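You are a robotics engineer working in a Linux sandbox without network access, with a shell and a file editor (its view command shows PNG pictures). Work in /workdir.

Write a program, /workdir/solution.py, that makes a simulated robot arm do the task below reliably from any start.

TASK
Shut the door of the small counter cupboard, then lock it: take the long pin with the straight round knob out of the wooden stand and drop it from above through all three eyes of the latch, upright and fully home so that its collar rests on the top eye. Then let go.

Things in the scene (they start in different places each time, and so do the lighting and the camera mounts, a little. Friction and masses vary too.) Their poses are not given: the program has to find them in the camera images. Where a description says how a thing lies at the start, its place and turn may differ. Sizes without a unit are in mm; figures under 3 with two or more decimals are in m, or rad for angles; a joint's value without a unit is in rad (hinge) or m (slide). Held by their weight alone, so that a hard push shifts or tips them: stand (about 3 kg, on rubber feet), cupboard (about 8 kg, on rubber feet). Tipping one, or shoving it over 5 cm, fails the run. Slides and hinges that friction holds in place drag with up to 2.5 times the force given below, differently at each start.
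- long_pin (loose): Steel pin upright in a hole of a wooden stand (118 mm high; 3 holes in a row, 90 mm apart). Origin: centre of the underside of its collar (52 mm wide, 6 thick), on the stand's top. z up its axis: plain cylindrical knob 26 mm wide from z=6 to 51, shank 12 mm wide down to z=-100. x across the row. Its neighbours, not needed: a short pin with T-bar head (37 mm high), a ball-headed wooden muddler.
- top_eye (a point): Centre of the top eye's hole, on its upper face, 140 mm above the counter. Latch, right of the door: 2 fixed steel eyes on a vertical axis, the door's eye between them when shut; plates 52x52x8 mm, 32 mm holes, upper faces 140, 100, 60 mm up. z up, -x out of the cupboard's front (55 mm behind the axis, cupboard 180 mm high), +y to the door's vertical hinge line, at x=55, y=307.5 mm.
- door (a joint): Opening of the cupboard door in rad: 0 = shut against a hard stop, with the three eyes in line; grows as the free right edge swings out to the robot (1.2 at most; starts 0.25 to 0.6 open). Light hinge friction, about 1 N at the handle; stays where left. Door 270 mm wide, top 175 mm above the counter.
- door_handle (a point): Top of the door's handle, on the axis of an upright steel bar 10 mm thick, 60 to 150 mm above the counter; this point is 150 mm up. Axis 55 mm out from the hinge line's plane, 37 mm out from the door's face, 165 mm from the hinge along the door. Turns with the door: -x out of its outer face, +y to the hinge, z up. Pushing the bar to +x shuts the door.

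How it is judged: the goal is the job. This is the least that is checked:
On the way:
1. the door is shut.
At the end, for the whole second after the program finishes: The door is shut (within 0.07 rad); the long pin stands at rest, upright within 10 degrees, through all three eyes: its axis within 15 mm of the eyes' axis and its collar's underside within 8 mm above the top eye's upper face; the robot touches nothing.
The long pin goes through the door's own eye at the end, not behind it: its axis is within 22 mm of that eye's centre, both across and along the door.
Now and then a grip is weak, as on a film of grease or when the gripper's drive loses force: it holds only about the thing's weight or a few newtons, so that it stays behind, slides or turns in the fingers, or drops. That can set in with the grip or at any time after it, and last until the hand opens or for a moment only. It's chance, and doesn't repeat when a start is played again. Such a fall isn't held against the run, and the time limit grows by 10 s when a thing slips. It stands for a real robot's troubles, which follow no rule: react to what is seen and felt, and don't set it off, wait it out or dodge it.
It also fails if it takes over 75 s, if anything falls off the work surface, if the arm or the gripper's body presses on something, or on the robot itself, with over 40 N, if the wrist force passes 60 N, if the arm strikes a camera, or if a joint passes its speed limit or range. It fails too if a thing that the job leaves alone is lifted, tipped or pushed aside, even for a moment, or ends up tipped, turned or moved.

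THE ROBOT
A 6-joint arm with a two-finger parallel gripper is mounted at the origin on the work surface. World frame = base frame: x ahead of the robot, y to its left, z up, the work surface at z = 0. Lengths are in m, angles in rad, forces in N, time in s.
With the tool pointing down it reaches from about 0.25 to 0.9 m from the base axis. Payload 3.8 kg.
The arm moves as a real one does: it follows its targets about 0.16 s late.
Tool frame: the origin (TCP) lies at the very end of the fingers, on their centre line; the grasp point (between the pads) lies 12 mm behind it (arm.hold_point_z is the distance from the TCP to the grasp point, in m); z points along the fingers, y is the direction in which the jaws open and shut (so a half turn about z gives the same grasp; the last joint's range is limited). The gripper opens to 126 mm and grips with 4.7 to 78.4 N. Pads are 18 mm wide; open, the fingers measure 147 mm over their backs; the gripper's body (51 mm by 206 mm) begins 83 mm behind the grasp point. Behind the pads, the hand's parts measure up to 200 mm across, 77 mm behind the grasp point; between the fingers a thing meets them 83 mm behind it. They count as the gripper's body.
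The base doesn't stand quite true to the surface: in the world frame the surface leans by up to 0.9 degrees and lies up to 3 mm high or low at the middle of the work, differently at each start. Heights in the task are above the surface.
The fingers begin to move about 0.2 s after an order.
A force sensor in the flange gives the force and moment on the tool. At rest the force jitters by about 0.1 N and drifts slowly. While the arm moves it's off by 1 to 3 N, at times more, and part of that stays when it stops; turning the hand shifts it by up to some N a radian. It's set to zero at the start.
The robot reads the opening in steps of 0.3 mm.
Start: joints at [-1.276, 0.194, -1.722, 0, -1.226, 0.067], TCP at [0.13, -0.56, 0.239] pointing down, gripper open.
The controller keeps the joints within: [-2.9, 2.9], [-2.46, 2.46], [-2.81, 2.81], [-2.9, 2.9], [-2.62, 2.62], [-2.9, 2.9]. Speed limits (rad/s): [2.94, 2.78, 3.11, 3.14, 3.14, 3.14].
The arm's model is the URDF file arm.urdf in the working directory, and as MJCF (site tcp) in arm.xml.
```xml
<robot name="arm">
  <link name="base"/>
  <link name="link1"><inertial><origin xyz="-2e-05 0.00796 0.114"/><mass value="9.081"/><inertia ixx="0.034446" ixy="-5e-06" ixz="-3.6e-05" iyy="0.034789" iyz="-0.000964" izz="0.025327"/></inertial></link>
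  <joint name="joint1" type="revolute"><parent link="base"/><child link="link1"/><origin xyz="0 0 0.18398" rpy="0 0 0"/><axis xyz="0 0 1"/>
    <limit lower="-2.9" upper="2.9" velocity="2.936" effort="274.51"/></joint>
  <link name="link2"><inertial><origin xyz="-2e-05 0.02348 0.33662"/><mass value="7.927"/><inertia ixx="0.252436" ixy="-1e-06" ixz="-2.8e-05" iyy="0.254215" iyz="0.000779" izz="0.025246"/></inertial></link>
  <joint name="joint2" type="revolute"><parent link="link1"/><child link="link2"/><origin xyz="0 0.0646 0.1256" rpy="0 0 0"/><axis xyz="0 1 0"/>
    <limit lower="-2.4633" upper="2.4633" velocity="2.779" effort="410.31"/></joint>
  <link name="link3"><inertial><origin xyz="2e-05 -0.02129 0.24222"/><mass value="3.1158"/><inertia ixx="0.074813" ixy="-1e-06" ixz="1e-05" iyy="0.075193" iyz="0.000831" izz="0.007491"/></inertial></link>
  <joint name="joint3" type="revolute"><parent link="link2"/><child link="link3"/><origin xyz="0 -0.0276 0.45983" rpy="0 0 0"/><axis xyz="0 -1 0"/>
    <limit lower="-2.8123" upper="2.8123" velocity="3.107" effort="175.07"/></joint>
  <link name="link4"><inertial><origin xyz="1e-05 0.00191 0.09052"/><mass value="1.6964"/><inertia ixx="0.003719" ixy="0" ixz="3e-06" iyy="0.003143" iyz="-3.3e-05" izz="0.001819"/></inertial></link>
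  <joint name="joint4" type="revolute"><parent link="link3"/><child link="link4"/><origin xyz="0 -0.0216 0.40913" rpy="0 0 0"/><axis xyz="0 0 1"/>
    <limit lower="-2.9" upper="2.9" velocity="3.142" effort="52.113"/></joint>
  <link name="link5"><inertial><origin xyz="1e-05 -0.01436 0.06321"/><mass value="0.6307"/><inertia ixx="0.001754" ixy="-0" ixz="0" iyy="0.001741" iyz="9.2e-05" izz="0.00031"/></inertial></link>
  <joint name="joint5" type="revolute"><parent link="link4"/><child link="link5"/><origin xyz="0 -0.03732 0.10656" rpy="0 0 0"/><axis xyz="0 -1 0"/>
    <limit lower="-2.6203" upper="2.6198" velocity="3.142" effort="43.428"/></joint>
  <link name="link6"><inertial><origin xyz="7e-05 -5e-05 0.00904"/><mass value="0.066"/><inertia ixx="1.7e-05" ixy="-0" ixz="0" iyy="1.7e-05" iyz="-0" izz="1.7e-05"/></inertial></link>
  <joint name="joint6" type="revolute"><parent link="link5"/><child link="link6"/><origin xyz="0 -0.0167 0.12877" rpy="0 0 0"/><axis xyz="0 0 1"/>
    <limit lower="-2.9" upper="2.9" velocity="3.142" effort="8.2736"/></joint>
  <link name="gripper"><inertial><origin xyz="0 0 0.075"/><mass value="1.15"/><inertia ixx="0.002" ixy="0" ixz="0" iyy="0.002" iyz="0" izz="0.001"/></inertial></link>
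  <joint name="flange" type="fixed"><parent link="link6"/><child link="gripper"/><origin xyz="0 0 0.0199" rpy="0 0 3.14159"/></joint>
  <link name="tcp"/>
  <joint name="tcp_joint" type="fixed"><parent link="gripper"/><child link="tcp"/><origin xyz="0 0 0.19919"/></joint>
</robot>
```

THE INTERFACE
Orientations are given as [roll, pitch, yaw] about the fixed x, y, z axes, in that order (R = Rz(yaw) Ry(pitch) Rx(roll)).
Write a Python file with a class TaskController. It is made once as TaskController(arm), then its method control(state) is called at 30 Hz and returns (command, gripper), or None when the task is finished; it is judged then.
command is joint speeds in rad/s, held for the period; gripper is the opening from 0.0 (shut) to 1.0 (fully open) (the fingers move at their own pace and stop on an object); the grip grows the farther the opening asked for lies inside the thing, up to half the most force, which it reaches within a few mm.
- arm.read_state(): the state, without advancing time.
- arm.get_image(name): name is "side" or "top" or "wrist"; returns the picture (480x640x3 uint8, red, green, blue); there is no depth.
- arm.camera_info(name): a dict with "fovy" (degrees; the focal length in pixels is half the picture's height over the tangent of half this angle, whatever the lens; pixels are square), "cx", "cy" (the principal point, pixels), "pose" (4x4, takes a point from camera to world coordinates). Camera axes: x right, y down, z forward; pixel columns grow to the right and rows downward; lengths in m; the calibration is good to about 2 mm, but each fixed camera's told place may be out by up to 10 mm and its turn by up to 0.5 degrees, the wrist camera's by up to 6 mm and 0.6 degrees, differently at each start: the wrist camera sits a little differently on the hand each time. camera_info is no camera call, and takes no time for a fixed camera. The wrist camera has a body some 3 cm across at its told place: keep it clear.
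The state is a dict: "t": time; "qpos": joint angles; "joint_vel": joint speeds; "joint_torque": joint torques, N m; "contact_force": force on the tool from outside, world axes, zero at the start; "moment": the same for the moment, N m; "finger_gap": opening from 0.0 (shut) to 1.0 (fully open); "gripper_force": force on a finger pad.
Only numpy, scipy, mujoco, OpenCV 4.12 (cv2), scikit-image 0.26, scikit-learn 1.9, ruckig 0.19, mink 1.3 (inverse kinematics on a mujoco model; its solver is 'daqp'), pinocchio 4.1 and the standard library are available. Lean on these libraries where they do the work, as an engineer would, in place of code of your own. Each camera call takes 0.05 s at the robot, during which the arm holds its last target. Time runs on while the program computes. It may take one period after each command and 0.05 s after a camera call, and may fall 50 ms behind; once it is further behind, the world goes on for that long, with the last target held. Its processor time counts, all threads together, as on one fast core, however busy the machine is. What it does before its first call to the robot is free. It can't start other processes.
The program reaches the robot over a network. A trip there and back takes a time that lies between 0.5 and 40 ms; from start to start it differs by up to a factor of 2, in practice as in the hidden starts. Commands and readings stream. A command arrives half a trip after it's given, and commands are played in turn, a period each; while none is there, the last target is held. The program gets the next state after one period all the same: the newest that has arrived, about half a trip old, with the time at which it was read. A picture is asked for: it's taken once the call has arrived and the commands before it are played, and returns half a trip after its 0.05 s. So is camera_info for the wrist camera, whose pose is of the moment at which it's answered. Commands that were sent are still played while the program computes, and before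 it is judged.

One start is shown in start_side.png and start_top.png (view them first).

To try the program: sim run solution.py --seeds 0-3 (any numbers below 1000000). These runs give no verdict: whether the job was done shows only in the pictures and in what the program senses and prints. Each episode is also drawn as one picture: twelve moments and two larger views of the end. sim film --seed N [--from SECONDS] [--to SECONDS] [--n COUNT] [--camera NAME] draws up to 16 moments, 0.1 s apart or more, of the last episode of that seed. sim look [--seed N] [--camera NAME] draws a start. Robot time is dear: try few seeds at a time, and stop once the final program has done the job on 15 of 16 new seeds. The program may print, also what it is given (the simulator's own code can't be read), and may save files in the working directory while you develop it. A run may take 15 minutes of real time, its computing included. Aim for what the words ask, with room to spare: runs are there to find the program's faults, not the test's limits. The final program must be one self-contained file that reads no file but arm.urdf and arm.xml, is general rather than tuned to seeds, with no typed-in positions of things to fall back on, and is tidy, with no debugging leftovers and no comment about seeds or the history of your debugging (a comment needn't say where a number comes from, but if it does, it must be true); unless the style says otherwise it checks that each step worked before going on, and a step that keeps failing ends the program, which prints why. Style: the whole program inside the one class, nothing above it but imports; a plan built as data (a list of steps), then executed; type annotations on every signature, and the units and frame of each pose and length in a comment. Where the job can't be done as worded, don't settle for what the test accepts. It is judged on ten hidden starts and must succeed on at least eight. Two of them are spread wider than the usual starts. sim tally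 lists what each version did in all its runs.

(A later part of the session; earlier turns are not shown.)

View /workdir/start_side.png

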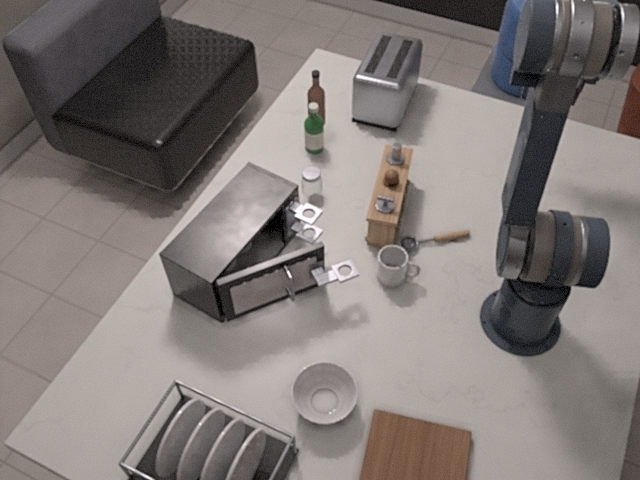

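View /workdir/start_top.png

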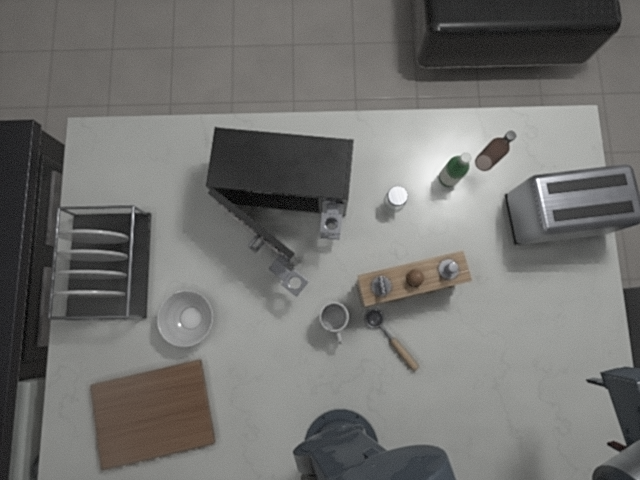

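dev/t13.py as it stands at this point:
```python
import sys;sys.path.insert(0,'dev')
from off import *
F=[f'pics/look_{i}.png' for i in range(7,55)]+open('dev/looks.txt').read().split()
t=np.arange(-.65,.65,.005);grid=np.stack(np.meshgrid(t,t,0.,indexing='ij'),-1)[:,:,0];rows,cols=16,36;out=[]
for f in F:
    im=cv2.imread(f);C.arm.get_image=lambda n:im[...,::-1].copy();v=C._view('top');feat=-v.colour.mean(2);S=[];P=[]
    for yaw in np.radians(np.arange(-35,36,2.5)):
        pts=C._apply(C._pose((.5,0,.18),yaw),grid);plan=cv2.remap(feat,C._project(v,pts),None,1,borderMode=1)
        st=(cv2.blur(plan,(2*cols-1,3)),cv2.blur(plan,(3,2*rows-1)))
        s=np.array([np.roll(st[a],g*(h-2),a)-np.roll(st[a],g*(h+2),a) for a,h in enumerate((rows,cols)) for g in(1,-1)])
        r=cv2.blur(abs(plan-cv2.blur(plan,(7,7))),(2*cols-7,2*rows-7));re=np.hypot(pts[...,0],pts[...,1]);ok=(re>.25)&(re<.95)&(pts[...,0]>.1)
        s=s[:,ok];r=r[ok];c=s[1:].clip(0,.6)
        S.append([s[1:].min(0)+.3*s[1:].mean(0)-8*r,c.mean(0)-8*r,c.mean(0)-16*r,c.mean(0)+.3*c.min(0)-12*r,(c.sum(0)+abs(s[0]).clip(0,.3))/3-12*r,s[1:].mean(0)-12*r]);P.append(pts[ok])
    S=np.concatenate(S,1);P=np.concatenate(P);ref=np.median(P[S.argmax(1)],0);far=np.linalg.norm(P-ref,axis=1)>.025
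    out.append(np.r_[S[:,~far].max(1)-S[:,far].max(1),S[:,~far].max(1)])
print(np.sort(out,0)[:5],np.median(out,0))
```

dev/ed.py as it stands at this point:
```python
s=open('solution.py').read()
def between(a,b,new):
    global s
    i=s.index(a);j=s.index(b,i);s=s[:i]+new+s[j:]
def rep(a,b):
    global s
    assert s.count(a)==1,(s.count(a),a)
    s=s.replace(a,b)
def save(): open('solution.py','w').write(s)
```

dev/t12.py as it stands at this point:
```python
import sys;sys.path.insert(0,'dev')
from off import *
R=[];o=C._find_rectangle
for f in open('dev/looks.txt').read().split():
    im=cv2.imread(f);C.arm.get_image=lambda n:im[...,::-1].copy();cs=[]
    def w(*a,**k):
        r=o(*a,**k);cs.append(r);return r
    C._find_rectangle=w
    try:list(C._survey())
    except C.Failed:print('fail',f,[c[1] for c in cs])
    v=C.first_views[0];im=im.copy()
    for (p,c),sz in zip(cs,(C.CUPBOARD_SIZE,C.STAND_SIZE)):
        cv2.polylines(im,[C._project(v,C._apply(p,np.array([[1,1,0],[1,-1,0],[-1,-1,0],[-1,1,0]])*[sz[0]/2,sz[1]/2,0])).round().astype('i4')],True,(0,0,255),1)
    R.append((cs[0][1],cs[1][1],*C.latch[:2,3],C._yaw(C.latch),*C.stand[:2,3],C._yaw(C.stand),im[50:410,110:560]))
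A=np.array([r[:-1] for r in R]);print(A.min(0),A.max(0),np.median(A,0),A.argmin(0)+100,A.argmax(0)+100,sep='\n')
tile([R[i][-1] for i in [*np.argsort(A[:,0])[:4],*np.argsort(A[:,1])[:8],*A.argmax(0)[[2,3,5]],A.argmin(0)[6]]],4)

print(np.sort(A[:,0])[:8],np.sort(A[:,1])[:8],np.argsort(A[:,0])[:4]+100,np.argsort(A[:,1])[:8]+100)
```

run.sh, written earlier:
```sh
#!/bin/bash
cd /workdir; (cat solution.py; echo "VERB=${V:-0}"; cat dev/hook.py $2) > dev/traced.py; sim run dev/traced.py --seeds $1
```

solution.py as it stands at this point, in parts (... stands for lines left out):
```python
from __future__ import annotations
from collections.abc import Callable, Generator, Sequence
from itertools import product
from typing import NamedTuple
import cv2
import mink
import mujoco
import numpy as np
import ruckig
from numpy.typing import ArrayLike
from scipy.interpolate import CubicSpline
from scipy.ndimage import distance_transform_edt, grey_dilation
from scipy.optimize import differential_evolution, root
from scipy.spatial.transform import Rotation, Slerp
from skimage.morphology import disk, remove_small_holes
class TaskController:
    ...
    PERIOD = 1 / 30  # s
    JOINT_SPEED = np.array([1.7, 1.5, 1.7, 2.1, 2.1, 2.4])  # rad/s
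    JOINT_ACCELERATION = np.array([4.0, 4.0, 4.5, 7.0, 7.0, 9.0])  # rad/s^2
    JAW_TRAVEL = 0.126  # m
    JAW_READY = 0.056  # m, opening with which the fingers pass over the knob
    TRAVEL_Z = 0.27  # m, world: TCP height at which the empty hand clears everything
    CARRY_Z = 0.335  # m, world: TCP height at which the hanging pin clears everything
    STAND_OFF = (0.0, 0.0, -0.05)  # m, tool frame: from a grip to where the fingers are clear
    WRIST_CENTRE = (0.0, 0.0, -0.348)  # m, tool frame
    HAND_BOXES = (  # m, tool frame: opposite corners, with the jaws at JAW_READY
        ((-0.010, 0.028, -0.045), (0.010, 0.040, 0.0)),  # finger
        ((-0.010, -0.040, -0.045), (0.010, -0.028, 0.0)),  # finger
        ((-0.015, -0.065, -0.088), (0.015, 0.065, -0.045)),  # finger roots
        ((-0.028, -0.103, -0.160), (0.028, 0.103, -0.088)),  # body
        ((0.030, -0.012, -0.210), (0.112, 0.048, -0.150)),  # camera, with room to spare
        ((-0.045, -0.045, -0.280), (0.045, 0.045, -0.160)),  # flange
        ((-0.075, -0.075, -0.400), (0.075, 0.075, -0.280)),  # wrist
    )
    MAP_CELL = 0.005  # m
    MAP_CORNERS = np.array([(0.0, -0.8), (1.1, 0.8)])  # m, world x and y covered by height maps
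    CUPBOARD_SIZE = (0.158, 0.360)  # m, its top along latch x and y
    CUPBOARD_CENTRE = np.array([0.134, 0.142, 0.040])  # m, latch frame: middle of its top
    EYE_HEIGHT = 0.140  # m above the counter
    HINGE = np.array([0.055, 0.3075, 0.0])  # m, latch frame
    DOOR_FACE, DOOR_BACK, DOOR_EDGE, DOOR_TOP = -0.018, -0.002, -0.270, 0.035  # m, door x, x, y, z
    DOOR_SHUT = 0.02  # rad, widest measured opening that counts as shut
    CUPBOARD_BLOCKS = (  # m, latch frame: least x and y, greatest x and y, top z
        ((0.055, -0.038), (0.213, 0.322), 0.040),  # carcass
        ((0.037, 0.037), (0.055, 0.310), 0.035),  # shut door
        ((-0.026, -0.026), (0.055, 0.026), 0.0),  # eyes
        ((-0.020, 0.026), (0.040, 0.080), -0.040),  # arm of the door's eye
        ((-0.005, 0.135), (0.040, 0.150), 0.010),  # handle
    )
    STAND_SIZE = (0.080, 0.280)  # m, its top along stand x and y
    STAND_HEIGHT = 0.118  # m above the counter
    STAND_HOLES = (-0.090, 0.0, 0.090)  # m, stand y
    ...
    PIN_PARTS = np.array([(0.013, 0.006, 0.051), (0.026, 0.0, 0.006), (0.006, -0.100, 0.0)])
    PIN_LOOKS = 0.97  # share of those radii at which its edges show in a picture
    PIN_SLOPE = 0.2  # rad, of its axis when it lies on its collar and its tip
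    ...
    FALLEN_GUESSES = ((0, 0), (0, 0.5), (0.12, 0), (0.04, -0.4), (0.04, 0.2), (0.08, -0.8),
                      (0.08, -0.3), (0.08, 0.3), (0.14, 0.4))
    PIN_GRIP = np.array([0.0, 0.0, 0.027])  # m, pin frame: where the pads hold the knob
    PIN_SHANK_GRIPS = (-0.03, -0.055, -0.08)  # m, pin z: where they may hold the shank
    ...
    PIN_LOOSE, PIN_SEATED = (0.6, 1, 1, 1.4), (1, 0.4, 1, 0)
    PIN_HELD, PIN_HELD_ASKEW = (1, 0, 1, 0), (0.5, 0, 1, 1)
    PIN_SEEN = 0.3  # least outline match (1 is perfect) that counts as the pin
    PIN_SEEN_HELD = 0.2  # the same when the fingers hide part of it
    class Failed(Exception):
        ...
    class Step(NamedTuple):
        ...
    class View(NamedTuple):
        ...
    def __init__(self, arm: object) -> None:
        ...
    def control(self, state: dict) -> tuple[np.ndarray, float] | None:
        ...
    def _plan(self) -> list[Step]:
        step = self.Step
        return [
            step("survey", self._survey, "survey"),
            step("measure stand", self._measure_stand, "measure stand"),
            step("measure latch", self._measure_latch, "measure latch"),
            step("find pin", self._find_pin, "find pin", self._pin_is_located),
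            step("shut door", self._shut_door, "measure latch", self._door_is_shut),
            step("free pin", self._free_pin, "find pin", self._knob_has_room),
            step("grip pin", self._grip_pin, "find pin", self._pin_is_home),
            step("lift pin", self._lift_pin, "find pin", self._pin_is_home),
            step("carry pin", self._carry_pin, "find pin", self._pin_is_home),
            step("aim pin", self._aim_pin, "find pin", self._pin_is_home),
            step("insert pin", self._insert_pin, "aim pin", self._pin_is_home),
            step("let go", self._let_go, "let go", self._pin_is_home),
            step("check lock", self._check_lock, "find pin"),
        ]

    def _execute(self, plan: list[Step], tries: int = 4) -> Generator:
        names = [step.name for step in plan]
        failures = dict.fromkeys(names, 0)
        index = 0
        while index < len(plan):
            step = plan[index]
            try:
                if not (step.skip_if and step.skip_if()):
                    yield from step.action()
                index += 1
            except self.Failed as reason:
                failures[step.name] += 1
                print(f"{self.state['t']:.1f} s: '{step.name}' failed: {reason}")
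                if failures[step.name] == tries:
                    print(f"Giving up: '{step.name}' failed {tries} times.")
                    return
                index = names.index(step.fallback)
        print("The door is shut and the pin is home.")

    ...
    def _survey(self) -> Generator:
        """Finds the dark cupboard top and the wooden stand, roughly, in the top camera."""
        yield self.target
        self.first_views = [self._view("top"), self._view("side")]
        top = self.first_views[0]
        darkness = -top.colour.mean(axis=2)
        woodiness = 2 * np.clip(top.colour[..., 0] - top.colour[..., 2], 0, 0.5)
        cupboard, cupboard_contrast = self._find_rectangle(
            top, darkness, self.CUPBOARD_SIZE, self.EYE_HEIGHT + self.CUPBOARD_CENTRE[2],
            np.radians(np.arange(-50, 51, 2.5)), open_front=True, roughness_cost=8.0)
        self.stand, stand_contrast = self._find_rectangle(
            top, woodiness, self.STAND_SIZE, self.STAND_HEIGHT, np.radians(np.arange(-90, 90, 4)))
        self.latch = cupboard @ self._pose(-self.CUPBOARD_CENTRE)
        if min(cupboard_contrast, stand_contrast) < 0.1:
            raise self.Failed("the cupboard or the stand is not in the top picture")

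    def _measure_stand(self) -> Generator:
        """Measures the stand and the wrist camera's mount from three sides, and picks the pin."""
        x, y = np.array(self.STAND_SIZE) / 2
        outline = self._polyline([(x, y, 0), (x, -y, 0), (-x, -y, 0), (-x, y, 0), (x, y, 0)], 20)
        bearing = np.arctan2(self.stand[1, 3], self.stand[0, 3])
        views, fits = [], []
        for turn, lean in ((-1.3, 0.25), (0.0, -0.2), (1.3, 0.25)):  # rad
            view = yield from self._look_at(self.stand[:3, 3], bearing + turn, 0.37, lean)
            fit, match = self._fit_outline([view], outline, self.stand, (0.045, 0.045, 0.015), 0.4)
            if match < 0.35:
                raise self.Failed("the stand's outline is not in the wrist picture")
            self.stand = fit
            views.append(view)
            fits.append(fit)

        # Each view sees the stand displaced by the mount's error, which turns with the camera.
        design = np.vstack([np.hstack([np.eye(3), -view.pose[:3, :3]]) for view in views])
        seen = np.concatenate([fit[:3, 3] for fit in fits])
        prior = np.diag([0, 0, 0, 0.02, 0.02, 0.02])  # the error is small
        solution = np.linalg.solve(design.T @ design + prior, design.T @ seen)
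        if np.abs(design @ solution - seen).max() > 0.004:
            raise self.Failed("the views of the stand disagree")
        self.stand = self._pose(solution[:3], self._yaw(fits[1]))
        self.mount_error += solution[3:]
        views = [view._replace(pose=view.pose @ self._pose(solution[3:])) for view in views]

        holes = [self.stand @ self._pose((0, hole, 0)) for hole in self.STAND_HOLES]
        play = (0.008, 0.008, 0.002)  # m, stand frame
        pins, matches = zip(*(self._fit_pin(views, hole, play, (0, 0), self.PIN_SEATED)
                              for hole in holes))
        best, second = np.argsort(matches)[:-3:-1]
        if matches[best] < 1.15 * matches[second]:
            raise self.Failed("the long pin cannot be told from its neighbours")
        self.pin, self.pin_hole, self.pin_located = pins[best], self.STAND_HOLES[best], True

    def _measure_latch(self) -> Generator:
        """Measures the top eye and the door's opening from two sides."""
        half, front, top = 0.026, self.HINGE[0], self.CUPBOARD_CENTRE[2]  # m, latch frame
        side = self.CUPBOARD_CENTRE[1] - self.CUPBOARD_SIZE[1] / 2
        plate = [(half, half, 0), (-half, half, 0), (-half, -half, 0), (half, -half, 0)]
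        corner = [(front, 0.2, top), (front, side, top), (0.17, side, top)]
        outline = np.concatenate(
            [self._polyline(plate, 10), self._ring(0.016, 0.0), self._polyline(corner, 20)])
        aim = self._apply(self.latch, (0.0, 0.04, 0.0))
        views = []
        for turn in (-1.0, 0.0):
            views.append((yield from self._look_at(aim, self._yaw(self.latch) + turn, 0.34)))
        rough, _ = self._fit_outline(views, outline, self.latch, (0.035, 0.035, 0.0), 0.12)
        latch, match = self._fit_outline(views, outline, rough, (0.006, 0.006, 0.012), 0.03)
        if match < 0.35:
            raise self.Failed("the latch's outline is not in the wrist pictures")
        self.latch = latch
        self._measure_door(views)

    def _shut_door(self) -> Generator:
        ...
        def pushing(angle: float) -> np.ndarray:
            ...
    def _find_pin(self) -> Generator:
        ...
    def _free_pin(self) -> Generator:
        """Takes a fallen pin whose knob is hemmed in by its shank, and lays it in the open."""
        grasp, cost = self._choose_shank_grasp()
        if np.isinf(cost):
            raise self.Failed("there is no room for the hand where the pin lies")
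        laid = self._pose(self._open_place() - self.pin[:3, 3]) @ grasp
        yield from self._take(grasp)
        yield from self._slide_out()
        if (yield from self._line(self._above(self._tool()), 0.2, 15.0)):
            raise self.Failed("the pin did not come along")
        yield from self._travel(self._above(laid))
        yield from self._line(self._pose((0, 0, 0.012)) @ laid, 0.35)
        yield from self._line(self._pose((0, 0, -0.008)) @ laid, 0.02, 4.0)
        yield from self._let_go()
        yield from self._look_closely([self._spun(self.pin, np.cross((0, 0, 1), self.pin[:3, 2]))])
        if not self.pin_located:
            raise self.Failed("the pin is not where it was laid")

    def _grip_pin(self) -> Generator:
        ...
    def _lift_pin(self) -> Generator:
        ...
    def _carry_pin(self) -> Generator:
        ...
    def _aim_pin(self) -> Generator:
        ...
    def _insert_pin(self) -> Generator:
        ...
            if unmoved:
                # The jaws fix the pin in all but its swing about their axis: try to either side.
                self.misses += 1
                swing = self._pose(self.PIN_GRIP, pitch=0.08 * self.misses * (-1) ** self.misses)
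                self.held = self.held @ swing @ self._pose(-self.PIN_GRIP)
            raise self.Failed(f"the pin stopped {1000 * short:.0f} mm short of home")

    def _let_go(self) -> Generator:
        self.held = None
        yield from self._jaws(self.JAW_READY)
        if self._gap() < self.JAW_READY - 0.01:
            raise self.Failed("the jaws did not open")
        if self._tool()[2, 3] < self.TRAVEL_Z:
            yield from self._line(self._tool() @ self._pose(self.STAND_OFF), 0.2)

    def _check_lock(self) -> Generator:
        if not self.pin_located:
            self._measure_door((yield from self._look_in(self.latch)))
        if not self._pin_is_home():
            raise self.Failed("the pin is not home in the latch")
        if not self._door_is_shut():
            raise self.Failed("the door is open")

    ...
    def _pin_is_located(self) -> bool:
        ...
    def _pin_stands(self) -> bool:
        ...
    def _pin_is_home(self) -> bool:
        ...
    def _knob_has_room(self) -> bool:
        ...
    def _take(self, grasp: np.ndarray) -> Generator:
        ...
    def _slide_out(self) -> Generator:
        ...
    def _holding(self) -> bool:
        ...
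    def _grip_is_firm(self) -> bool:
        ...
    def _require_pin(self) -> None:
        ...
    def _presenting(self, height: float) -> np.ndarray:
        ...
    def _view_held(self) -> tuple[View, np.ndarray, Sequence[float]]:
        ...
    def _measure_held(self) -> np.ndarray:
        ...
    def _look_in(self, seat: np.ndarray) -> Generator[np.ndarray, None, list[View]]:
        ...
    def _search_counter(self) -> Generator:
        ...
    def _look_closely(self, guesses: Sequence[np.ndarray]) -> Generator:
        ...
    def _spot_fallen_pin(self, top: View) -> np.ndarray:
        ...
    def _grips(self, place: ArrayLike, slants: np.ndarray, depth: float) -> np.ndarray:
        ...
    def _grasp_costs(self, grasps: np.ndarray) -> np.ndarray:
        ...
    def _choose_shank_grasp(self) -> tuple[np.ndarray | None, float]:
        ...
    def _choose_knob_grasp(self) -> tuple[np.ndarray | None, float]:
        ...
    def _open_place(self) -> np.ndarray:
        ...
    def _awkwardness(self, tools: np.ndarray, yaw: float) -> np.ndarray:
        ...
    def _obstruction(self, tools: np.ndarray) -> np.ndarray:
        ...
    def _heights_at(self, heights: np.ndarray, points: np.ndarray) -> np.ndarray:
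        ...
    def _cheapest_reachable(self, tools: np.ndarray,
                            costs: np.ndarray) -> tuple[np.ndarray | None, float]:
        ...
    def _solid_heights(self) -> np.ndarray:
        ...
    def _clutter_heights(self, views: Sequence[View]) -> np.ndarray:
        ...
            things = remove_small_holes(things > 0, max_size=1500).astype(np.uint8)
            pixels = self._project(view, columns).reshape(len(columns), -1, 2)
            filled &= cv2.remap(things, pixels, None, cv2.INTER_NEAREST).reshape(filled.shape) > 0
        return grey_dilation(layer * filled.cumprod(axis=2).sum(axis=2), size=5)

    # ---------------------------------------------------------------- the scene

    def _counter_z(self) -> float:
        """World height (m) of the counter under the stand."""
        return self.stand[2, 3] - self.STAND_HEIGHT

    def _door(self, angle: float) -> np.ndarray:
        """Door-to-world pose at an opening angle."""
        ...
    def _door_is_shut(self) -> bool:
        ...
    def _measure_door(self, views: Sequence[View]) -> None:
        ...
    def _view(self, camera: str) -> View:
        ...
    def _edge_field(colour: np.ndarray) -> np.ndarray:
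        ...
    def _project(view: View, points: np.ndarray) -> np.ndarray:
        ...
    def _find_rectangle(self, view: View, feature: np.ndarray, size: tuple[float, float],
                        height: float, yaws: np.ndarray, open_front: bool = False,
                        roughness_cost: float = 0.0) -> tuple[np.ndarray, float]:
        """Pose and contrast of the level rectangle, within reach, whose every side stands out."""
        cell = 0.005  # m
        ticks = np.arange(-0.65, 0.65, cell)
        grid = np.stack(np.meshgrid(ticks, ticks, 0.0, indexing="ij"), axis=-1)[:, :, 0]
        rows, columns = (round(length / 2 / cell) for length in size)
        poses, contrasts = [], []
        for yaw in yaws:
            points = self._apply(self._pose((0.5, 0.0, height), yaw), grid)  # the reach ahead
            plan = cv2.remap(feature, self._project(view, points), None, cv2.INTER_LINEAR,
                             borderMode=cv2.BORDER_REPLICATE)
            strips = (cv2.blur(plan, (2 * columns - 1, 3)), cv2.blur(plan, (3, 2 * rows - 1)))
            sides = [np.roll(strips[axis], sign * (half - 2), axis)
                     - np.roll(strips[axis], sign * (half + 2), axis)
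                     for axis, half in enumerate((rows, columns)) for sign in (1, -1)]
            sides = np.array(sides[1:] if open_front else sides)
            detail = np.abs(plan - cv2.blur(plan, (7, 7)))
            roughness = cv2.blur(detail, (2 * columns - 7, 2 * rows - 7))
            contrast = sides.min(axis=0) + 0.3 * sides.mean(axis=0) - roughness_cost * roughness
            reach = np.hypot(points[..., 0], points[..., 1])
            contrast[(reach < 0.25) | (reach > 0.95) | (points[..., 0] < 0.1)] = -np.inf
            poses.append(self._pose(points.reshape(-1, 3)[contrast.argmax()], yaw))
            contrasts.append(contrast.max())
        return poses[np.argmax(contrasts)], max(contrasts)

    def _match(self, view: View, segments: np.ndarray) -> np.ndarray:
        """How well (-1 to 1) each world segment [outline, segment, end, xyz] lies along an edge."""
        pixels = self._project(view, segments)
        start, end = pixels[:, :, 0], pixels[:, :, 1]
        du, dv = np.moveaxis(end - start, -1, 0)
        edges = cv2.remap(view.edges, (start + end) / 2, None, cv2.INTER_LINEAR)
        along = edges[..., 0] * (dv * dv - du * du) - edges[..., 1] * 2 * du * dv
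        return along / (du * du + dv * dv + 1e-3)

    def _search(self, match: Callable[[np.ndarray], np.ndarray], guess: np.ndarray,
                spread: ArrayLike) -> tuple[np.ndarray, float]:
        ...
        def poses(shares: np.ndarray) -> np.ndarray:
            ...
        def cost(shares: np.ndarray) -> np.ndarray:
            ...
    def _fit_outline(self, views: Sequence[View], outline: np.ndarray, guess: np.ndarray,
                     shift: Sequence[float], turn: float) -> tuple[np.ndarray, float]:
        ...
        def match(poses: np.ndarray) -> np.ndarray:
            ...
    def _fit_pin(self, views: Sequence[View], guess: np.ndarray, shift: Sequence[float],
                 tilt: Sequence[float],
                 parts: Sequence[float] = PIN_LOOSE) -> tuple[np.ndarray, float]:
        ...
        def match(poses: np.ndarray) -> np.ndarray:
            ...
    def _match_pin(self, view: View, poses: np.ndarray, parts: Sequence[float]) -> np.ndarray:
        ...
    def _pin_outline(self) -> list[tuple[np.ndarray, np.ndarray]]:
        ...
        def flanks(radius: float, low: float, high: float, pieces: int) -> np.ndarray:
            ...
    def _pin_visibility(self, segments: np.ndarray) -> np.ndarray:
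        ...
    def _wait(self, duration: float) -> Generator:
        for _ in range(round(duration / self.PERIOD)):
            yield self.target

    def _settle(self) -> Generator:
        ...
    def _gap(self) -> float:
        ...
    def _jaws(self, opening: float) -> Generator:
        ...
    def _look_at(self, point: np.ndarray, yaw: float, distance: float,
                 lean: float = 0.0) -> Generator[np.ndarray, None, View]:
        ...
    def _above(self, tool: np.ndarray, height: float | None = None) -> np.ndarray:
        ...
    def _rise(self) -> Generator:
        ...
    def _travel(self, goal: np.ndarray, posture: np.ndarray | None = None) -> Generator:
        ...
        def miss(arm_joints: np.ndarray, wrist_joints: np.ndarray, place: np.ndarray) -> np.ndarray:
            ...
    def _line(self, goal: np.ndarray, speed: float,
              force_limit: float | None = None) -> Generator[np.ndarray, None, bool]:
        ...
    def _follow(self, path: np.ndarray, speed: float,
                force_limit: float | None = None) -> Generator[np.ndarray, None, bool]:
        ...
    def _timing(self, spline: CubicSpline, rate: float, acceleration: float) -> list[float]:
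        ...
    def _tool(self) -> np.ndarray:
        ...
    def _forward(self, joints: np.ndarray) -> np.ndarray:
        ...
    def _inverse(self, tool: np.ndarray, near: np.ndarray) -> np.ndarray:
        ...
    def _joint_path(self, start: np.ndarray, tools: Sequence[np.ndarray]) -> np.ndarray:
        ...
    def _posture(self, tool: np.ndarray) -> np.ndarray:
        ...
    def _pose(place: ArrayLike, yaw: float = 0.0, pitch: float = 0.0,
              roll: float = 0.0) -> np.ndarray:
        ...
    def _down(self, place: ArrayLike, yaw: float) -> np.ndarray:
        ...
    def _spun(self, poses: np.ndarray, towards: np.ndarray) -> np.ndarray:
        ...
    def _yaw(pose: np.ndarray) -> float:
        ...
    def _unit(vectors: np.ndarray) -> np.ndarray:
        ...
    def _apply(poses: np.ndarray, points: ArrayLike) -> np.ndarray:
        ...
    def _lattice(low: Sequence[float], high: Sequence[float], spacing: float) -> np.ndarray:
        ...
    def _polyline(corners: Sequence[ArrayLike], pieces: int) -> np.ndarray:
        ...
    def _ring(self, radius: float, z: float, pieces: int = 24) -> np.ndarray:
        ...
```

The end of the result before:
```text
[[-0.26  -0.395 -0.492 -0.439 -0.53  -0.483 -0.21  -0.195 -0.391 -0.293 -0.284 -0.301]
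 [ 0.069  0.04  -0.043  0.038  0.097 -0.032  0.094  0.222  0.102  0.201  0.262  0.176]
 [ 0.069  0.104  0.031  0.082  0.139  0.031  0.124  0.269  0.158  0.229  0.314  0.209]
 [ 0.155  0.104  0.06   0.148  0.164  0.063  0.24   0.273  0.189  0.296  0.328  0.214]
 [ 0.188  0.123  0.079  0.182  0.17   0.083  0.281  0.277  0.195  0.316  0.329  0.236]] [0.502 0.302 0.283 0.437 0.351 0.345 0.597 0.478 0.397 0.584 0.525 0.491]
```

```bash
cd /workdir; sed -i 's/^    out.append(\(.*\))$/    out.append(\1)\n    if min(out[-1])<0: print(f,P[S.argmax(1)],S.max(1),ref)/' dev/t13.py; python dev/t13.py
```

```text
pics/look_35.png [[ 0.588  0.263  0.18 ]
 [ 0.591  0.261  0.18 ]
 [ 0.101 -0.467  0.18 ]
 [ 0.588  0.263  0.18 ]
 [ 0.591  0.261  0.18 ]
 [ 0.133 -0.47   0.18 ]] [0.124 0.222 0.145 0.201 0.262 0.208] [0.588 0.261 0.18 ]
/workdir/pics/look_87.png [[ 0.134 -0.455  0.18 ]
 [ 0.576  0.267  0.18 ]
 [ 0.104 -0.457  0.18 ]
 [ 0.576  0.267  0.18 ]
 [ 0.576  0.267  0.18 ]
 [ 0.103 -0.447  0.18 ]] [0.05  0.199 0.101 0.146 0.246 0.182] [ 0.355 -0.09   0.18 ]
[[-0.26  -0.395 -0.492 -0.439 -0.53  -0.483 -0.21  -0.195 -0.391 -0.293 -0.284 -0.301]
 [ 0.069  0.04  -0.043  0.038  0.097 -0.032  0.094  0.222  0.102  0.201  0.262  0.176]
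 [ 0.069  0.104  0.031  0.082  0.139  0.031  0.124  0.269  0.158  0.229  0.314  0.209]
 [ 0.155  0.104  0.06   0.148  0.164  0.063  0.24   0.273  0.189  0.296  0.328  0.214]
 [ 0.188  0.123  0.079  0.182  0.17   0.083  0.281  0.277  0.195  0.316  0.329  0.236]] [0.502 0.302 0.283 0.437 0.351 0.345 0.597 0.478 0.397 0.584 0.525 0.491]
```

```bash
cd /workdir; python - <<'E'
import sys;sys.path.insert(0,'dev')
import ed;from ed import *
between("        yield self.target\n        self.first_views","        bearing = np.arctan2(self.stand",'''        def like_cupboard(sides: np.ndarray, roughness: np.ndarray) -> np.ndarray:
            """Smooth, and darker than all round it except for the opening in front."""
            front, others = np.abs(sides[0]).clip(0, 0.3), sides[1:].clip(0, 0.6)
            return (front + others.sum(axis=0)) / 3 - 12 * roughness

        def like_stand(sides: np.ndarray, roughness: np.ndarray) -> np.ndarray:
            """Wood that ends on every side, unlike a part of a larger board."""
            return sides.min(axis=0) + 0.3 * sides.mean(axis=0)

        yield self.target
        self.first_views = [self._view("top"), self._view("side")]
        top = self.first_views[0]
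        darkness = -top.colour.mean(axis=2)
        woodiness = 2 * np.clip(top.colour[..., 0] - top.colour[..., 2], 0, 0.5)
        cupboard, cupboard_score = self._find_rectangle(
            top, darkness, self.CUPBOARD_SIZE, self.EYE_HEIGHT + self.CUPBOARD_CENTRE[2],
            np.radians(np.arange(-50, 51, 2.5)), like_cupboard)
        stand, stand_score = self._find_rectangle(
            top, woodiness, self.STAND_SIZE, self.STAND_HEIGHT,
            np.radians(np.arange(-90, 90, 4)), like_stand)
        if min(cupboard_score, stand_score) < 0.08:
            raise self.Failed("the cupboard or the stand is not in the top picture")
        self.latch = cupboard @ self._pose(-self.CUPBOARD_CENTRE)
        self.stand, _ = self._fit_outline([top], self._stand_outline(), stand, (0.04, 0.03, 0), 0.4)

    def _measure_stand(self) -> Generator:
        """Measures the stand and the wrist camera's mount from three sides, and picks the pin."""
        outline = self._stand_outline()
''')
between("        half, front, top = 0.026","        aim = self._apply(self.latch, (0.0, 0.04","        outline = self._latch_outline()\n")
rep("    def _counter_z(self)",'''    def _stand_outline(self) -> np.ndarray:
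        """Segments (stand frame) round the stand's top."""
        x, y = np.array(self.STAND_SIZE) / 2
        return self._polyline([(x, y, 0), (x, -y, 0), (-x, -y, 0), (-x, y, 0), (x, y, 0)], 20)

    def _latch_outline(self) -> np.ndarray:
        """Segments (latch frame) of the top eye's plate and hole and of the corner behind it."""
        half, hole = 0.026, 0.016  # m
        front, top = self.HINGE[0], self.CUPBOARD_CENTRE[2]
        side = self.CUPBOARD_CENTRE[1] - self.CUPBOARD_SIZE[1] / 2
        plate = [(half, half, 0), (-half, half, 0), (-half, -half, 0), (half, -half, 0)]
        corner = [(front, 0.2, top), (front, side, top), (0.17, side, top)]
        return np.concatenate(
            [self._polyline(plate, 10), self._ring(hole, 0.0), self._polyline(corner, 20)])

    def _counter_z(self)''')
between("                        height: float, yaws: np.ndarray, open_front","        cell = 0.005",'''                        height: float, yaws: np.ndarray,
                        rate: Callable[[np.ndarray, np.ndarray], np.ndarray],
                        ) -> tuple[np.ndarray, float]:
        """Pose and score of the best level rectangle within reach, of a size and world height (m).
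        `rate` scores how a feature image steps at its sides (-x first) and varies inside it."""
''')
between("            sides = np.array(sides[1:] if","    def _match(self",'''            detail = np.abs(plan - cv2.blur(plan, (7, 7)))
            score = rate(np.array(sides), cv2.blur(detail, (2 * columns - 7, 2 * rows - 7)))
            reach = np.hypot(points[..., 0], points[..., 1])
            score[(reach < 0.25) | (reach > 1.0) | (points[..., 0] < 0.22)] = -np.inf
            poses.append(self._pose(points.reshape(-1, 3)[score.argmax()], yaw))
            scores.append(score.max())
        return poses[np.argmax(scores)], max(scores)

''')
rep("poses, contrasts = [], []","poses, scores = [], []")
rep("""        for turn in (-1.0, 0.0):
""","""        for turn in (-1.0, 0.0):  # rad
""")
rep("(0.035, 0.035, 0.0), 0.12)","(0.04, 0.04, 0.0), 0.12)")
rep('step("measure stand", self._measure_stand, "measure stand")','step("measure stand", self._measure_stand, "measure stand")')
rep('"""Takes a fallen pin whose knob is hemmed in by its shank, and lays it in the open."""','"""Lifts a fallen pin by its shank, its knob being hemmed in, and lays it in the open."""')
rep("    def _let_go(self) -> Generator:\n",'    def _let_go(self) -> Generator:\n        """Opens the jaws and backs the fingers away."""\n')
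rep("    def _check_lock(self) -> Generator:\n",'    def _check_lock(self) -> Generator:\n        """Looks whether the pin is home and the door still shut."""\n')
rep("tries: int = 4) -> Generator:\n",'tries: int = 4) -> Generator:\n        """Runs the steps in turn, going back to a step\'s fallback when it fails."""\n')
save()
E
python dev/t12.py; sed -i 's/^tile(.*/tile([R[i-100][-1] for i in (132,172,105,109,116,181,125,124,143,113,138,191,142,139,118,159)],4)/' dev/t12.py; python dev/t12.py >/dev/null
```

View /workdir/dev/m.png

```text
[ 0.246  0.185  0.429 -0.122 -0.175  0.375 -0.406 -0.661]
[ 0.596  0.57   0.657  0.165  0.175  0.641 -0.129  0.775]
[ 0.523  0.374  0.527  0.011 -0.022  0.487 -0.269 -0.048]
[132 116 167 195 112 133 118 159]
[189 137 163 140 116 128 139 120]
[0.246 0.314 0.328 0.383 0.385 0.4   0.403 0.406] [0.185 0.186 0.192 0.214 0.224 0.224 0.225 0.234] [132 105 122 177] [116 181 125 124 143 113 138 191]
```

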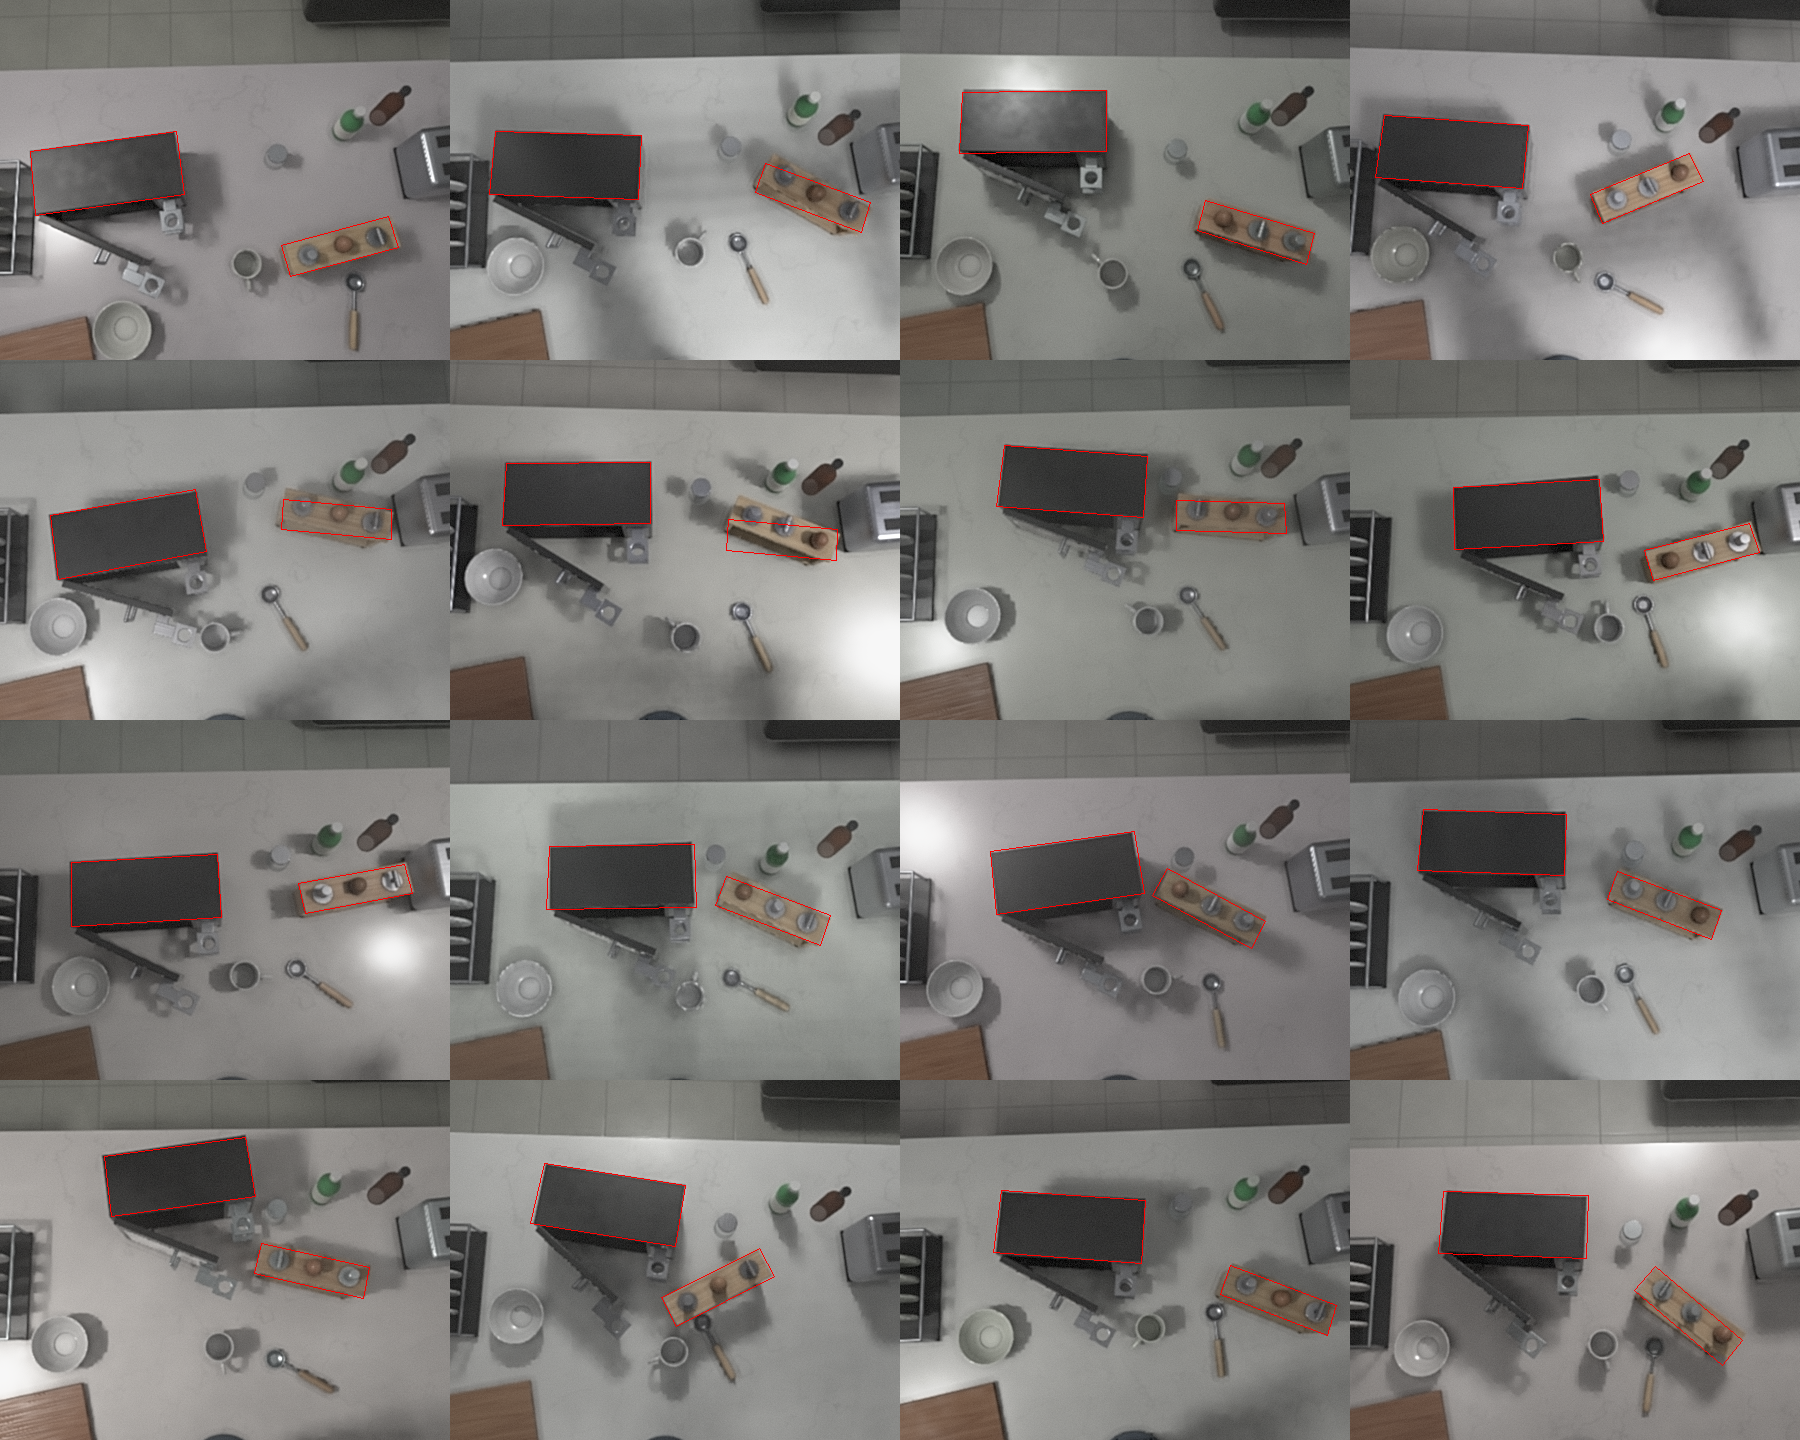

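```bash
cd /workdir; V=1 dev/run.sh 132,105,181,142,139 | grep -v "gap 25" | cut -c1-150
cat > dev/slide.py <<'E'

Traced=TaskController
class TaskController(Traced):
    def control(s,st):
        r=super().control(st)
        if r is None: return r
        if s.cur=='lift pin' and not hasattr(s,'t0'): s.t0=st['t']
        if hasattr(s,'t0') and s.t0<=st['t']<s.t0+.2: return r[0],.0268/.126
        return r
E
dev/run.sh 159 dev/slide.py | cut -c1-150;  dev/run.sh 19 dev/drop.py | grep -v "  pin" | cut -c1-150
```

```text
seed 132: ran (47.23 s, 2.04 s of it while the program computed)
  peaks (forces smoothed over 0.04 s; joint_speed as a share of its limit): {'wrist_N': 10.92, 'joint_speed': 0.76}
  printed:
    [0.0] survey
        outline [ 406.761 -298.123  118.   ] 0.23 0.53
    [0.0] measure stand
        outline [ 398.648 -291.565  123.53 ] 0.242 0.49
        outline [ 397.572 -294.452  123.112] 0.238 0.61
        outline [ 398.99  -295.009  122.47 ] 0.239 0.62
        pin [ 415.7 -380.5  123.6] [0. 0. 1.] d [-4.5  1.5  1.8] [0. 0.] m 0.16 gap 126.0 F 0.0
        pin [ 404.9 -291.3  119.8] [0. 0. 1.] d [ 6.1  0.7 -1.9] [0. 0.] m 0.28 gap 126.0 F 0.0
        pin [ 375.7 -204.5  120.6] [0. 0. 1.] d [-1.8  1.9 -1.2] [0. 0.] m 0.47 gap 126.0 F 0.0
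    [5.8] measure latch
        outline [474.19  133.438 140.   ] 0.125 0.59
        outline [474.541 133.55  142.356] 0.127 0.6
        door 0.54
    [9.7] shut door
        contact [26.769 83.154 15.981]
        door 0.004
    [17.0] grip pin
        grasp [ 0.376 -0.205  0.136] z [ 0. -0. -1.] x [0.282 0.96  0.   ] q [-0.408 -0.008 -2.165  0.    -0.984 -1.693]
    [21.5] lift pin
        contact [-139.848 -323.298   29.004]
    22.9 s: 'lift pin' failed: the pin stayed behind
    [22.9] find pin
        pin [ 377.2 -203.7  122.1] [0. 0. 1.] d [-0.2  2.3  0.4] [0. 0.] m 0.54 gap 56.1 F 0.0
    [27.3] grip pin
        grasp [ 0.377 -0.204  0.138] z [ 0. -0. -1.] x [0.282 0.96  0.   ] q [-0.405 -0.008 -2.162  0.    -0.988 -1.69 ]
    [31.3] lift pin
    [33.5] carry pin
    [34.8] aim pin
    [36.1] insert pin
        contact [ 0.8    0.121 17.184]
    [41.3] let go
    [42.5] check lock
        pin [476.  133.7 144.1] [0. 0. 1.] d [ 1.5 -0.1  1.7] [0. 0.] m 0.43 gap 56.1 F 0.0
        door 0.003
    The door is shut and the pin is home.
    key 63076 mount [-1.362 -1.293  1.08 ] final pin in latch [   0.       0.    1000.       1.487   -0.086    1.695]
seed 105: ran (37.78 s, 1.8 s of it while the program computed)
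  peaks (forces smoothed over 0.04 s; joint_speed as a share of its limit): {'wrist_N': 9.64, 'joint_speed': 0.76}
  printed:
    [0.0] survey
        outline [ 440.793 -314.742  118.   ] -0.297 0.59
    [0.0] measure stand
        outline [ 427.164 -329.336  124.456] -0.269 0.64
        outline [ 429.107 -335.084  123.469] -0.272 0.55
        outline [ 434.699 -333.589  123.289] -0.268 0.58
        pin [ 406.7 -416.2  122.7] [0. 0. 1.] d [-0.8  0.9 -0.5] [0. 0.] m 0.47 gap 126.0 F 0.0
        pin [ 428.2 -334.1  125.2] [0. 0. 1.] d [-2.2 -4.3  2. ] [0. 0.] m 0.16 gap 126.0 F 0.0
        pin [ 457.5 -243.9  122.6] [0. 0. 1.] d [ 1.8  0.5 -0.6] [0. 0.] m 0.21 gap 126.0 F 0.0
    [5.9] measure latch
        outline [556.335  86.537 140.   ] 0.022 0.6
        outline [557.355  87.221 146.002] 0.026 0.64
        door 0.377
    [9.7] shut door
        contact [28.294 82.979 16.077]
        door -0.004
    [16.7] grip pin
        grasp [ 0.407 -0.416  0.138] z [ 0. -0. -1.] x [0.714 0.7   0.   ] q [-0.731  0.302 -1.803  0.    -1.037 -1.506]
    [21.2] lift pin
    [23.4] carry pin
    [24.9] aim pin
    [26.2] insert pin
        contact [ 1.168 -0.057 13.293]
    [31.9] let go
    [33.1] check lock
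        pin [558.8  86.  143.6] [0. 0. 1.] d [ 1.4 -1.3 -2.4] [0. 0.] m 0.51 gap 56.1 F 0.0
        door 0.0
    The door is shut and the pin is home.
    key 78851 mount [-4.582  0.484  0.658] final pin in latch [   0.       0.    1000.       1.377   -1.291   -2.436]
seed 181: ran (37.38 s, 1.97 s of it while the program computed)
  peaks (forces smoothed over 0.04 s; joint_speed as a share of its limit): {'wrist_N': 12.47, 'joint_speed': 0.76}
  printed:
    [0.0] survey
        outline [ 572.243 -296.356  118.   ] -0.369 0.65
    [0.0] measure stand
        outline [ 581.118 -300.86   123.534] -0.357 0.63
        outline [ 575.174 -298.623  124.091] -0.36 0.71
        outline [ 568.544 -302.97   121.818] -0.361 0.61
        pin [ 542.5 -386.9  121.1] [0. 0. 1.] d [-1.2  0.7  0.9] [0. 0.] m 0.32 gap 126.0 F 0.0
        pin [ 580.5 -297.3  122.2] [0. 0. 1.] d [2.8 8.  2. ] [0. 0.] m 0.14 gap 126.0 F 0.0
        pin [ 606.2 -221.8  121.2] [0. 0. 1.] d [ 0.3 -2.3  1. ] [0. 0.] m 0.45 gap 126.0 F 0.0
    [5.9] measure latch
        outline [510.735  73.352 140.   ] 0.035 0.63
        outline [510.715  73.267 141.946] 0.038 0.63
        door 0.548
    [9.7] shut door
        contact [28.387 82.859 15.787]
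        door -0.001
    [17.3] grip pin
        grasp [ 0.606 -0.222  0.137] z [-0. -0. -1.] x [ 0.163 -0.987  0.   ] q [-0.291  0.426 -1.637  0.    -1.078  1.117]
    [21.4] lift pin
    [23.6] carry pin
    [24.8] aim pin
    [26.0] insert pin
        contact [ 0.678  0.036 16.386]
    [31.2] let go
    [32.5] check lock
        pin [511.1  74.5 141. ] [0. 0. 1.] d [ 0.5  1.2 -1. ] [0. 0.] m 0.44 gap 56.1 F 0.0
        door -0.001
    The door is shut and the pin is home.
    key 80637 mount [ 5.068 -3.947  2.416] final pin in latch [   0.       0.    1000.       0.458    1.196   -0.977]
seed 142: ran (37.54 s, 1.77 s of it while the program computed)
  peaks (forces smoothed over 0.04 s; joint_speed as a share of its limit): {'wrist_N': 7.82, 'joint_speed': 0.76}
  printed:
    [0.0] survey
        outline [ 518.3  -221.51  118.  ] -0.236 0.44
    [0.0] measure stand
        outline [ 524.209 -225.863  114.589] -0.231 0.65
        outline [ 519.273 -230.296  116.714] -0.229 0.71
        outline [ 521.179 -235.34   113.829] -0.232 0.62
        pin [ 502.3 -319.6  112.5] [0. 0. 1.] d [-1. -1. -2.] [0. 0.] m 0.57 gap 126.0 F 0.0
        pin [ 525.7 -228.5  116.4] [0. 0. 1.] d [1.1 3.  2. ] [0. 0.] m 0.26 gap 126.0 F 0.0
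        pin [ 542.  -141.8  114.2] [0. 0. 1.] d [-2.7  1.1 -0.3] [0. 0.] m 0.12 gap 126.0 F 0.0
    [6.0] measure latch
        outline [636.704 -55.806 140.   ] 0.151 0.62
        outline [636.479 -56.076 138.134] 0.149 0.62
        door 0.519
    [9.7] shut door
        contact [27.879 82.698 16.012]
        door -0.001
    [17.3] grip pin
        grasp [ 0.502 -0.32   0.128] z [ 0. -0. -1.] x [0.684 0.73  0.   ] q [-0.502  0.339 -1.776  0.    -1.026 -1.32 ]
    [21.6] lift pin
    [23.8] carry pin
    [24.9] aim pin
    [26.2] insert pin
        contact [ 1.25   0.45  14.848]
    [31.6] let go
    [32.9] check lock
        pin [637.4 -56.1 136.2] [0. 0. 1.] d [ 0.9 -0.2 -2. ] [0. 0.] m 0.43 gap 56.1 F 0.0
        door 0.002
    The door is shut and the pin is home.
    key 83925 mount [-0.64  -5.108 -0.283] final pin in latch [   0.       0.    1000.       0.911   -0.211   -1.977]
seed 139: ran (37.0 s, 1.81 s of it while the program computed)
  peaks (forces smoothed over 0.04 s; joint_speed as a share of its limit): {'wrist_N': 11.6, 'joint_speed': 0.76}
  printed:
    [0.0] survey
        outline [ 504.573 -129.896  118.   ] 0.51 0.59
    [0.0] measure stand
        outline [ 495.368 -119.98   120.434] 0.512 0.48
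        outline [ 493.565 -124.788  122.636] 0.51 0.59
        outline [ 494.714 -128.16   121.209] 0.507 0.49
        pin [ 541.7 -204.9  119.8] [0. 0. 1.] d [ 0.4 -2.6  1.5] [0. 0.] m 0.16 gap 126.0 F 0.0
        pin [ 504.8 -123.5  118.2] [0. 0. 1.] d [ 7.8 -3.5 -0.1] [0. 0.] m 0.23 gap 126.0 F 0.0
        pin [455.2 -47.3 119. ] [0. 0. 1.] d [ 1.8 -2.8  0.6] [0. 0.] m 0.48 gap 126.0 F 0.0
    [6.1] measure latch
        outline [539.66   32.309 140.   ] -0.11 0.65
        outline [539.69   32.239 140.348] -0.109 0.64
        door 0.575
    [10.0] shut door
        contact [28.927 83.027 16.073]
        door -0.002
    [17.9] grip pin
        grasp [ 0.455 -0.047  0.134] z [-0. -0. -1.] x [ 0.859 -0.512  0.   ] q [-0.019  0.059 -2.1    0.    -0.982  0.518]
    [21.9] lift pin
    [24.1] carry pin
    [24.9] aim pin
    [26.1] insert pin
        contact [ 1.771  0.024 16.366]
    [31.3] let go
    [32.6] check lock
        pin [540.3  33.1 142.7] [0. 0. 1.] d [0.5 0.9 2.4] [0. 0.] m 0.44 gap 56.1 F 0.0
        door -0.01
    The door is shut and the pin is home.
    key 86124 mount [-0.841 -4.194  2.507] final pin in latch [   0.       0.    1000.       0.503    0.885    2.384]
seed 105 drawn, picture: /workdir/pics/film_32_105.png
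seed 132 drawn, picture: /workdir/pics/film_32_132.png
seed 139 drawn, picture: /workdir/pics/film_32_139.png
seed 142 drawn, picture: /workdir/pics/film_32_142.png
seed 181 drawn, picture: /workdir/pics/film_32_181.png
5 run
seed 159: ran (37.8 s, 1.95 s of it while the program computed)
  peaks (forces smoothed over 0.04 s; joint_speed as a share of its limit): {'wrist_N': 13.01, 'joint_speed': 0.76}
  printed:
    [0.0] survey
    [0.0] measure stand
        0.24    0.49    0.11[5.9] measure latch
        door 0.594
    [9.8] shut door
        contact [27.313 83.08  16.008]
        door 0.005
    [17.6] grip pin
        grasp [ 0.433 -0.291  0.134] z [ 0. -0. -1.] x [0.923 0.384 0.   ] q [-0.519  0.189 -1.953  0.    -0.999 -0.913]
        pin [ 433.4 -293.9  116. ] [0. 0. 1.] d [ 0.3  1.7 -2.9] [-0. -0.] m 0.32 gap 25.3 F 39.2
    [21.9] lift pin
        pin [ 432.5 -293.2  177.9] [0.02  0.009 1.   ] d [-0.  -1.   1.8] [-0.02 -0.  ] m 0.27 gap 25.3 F 39.2
        pin [ 432.5 -293.2  177.8] [0.019 0.009 1.   ] d [-0.  -1.  13.7] [-0.02  0.  ] m 0.27 gap 25.3 F 39.2
    [24.2] carry pin
    [25.4] aim pin
        pin [513.3  19.8 316.2] [0.007 0.004 1.   ] d [ 0.7 -1.  -0.7] [-0.008 -0.   ] m 0.28 gap 25.3 F 39.2
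        pin [513.4  19.8 316.6] [0.008 0.004 1.   ] d [ 0.6 -1.  11.7] [-0.01 -0.  ] m 0.28 gap 25.3 F 39.2
    [26.8] insert pin
        contact [ 1.686  0.604 17.188]
        pin [516.   20.6 135.3] [-0.021 -0.01   1.   ] d [-0.6 -0.4 -1.2] [ 0.021 -0.   ] m 0.31 gap 25.3 F 39.2
        pin [515.9  20.6 135.1] [-0.021 -0.01   1.   ] d [-0.5 -0.5 10.5] [ 0.021 -0.   ] m 0.31 gap 25.3 F 39.2
    [32.0] let go
    [33.3] check lock
        pin [515.5  20.7 138.6] [0. 0. 1.] d [ 1.5 -0.7 -0.2] [0. 0.] m 0.52 gap 56.1 F 0.0
        door -0.001
    The door is shut and the pin is home.
    key 57589 mount [ 4.161  4.14  -2.423] final pin in latch [   0.       0.    1000.       1.503   -0.662   -0.198]
seed 159 drawn, picture: /workdir/pics/film_33_159.png
1 run
seed 19: ran (68.68 s, 4.42 s of it while the program computed)
  peaks (forces smoothed over 0.04 s; joint_speed as a share of its limit): {'wrist_N': 9.99, 'joint_speed': 0.76}
  printed:
    [0.0] survey
    [0.0] measure stand
        0.13    0.2    0.49[6.0] measure latch
        door 0.35
    [9.9] shut door
        contact [29.157 82.88  15.808]
        door -0.003
    [16.9] grip pin
        grasp [ 0.443 -0.175  0.132] z [-0.  0. -1.] x [-0.007 -1.     0.   ] q [-0.295  0.101 -2.06   0.    -0.98   1.283]
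    [21.0] lift pin
    23.2 s: 'lift pin' failed: the pin has left the fingers
    [23.2] find pin
    [26.7] grip pin
        grasp [ 0.443 -0.173  0.132] z [-0.  0. -1.] x [-0.007 -1.     0.   ] q [-0.292  0.099 -2.062  0.    -0.981  1.287]
    [30.8] lift pin
    [33.0] carry pin
    34.1 s: 'carry pin' failed: the pin has left the fingers
    [34.1] find pin
        door -0.001
    [45.6] grip pin
        grasp [ 0.589 -0.211  0.019] z [-0.22  -0.315 -0.923] x [ 0.146 -0.946  0.289] q [-0.1    0.654 -1.663 -0.395 -1.06   1.594]
    [51.2] lift pin
    [53.8] carry pin
    [55.3] aim pin
    [56.6] insert pin
        contact [ 8.488 -3.987 20.119]
    [62.0] let go
    [63.4] check lock
        door -0.004
    The door is shut and the pin is home.
    key 68185 mount [ 2.903 -0.191  0.33 ] final pin in latch [   0.       0.    1000.       0.58    -1.054    0.069]
seed 19 drawn, picture: /workdir/pics/film_34_19.png
1 run
```

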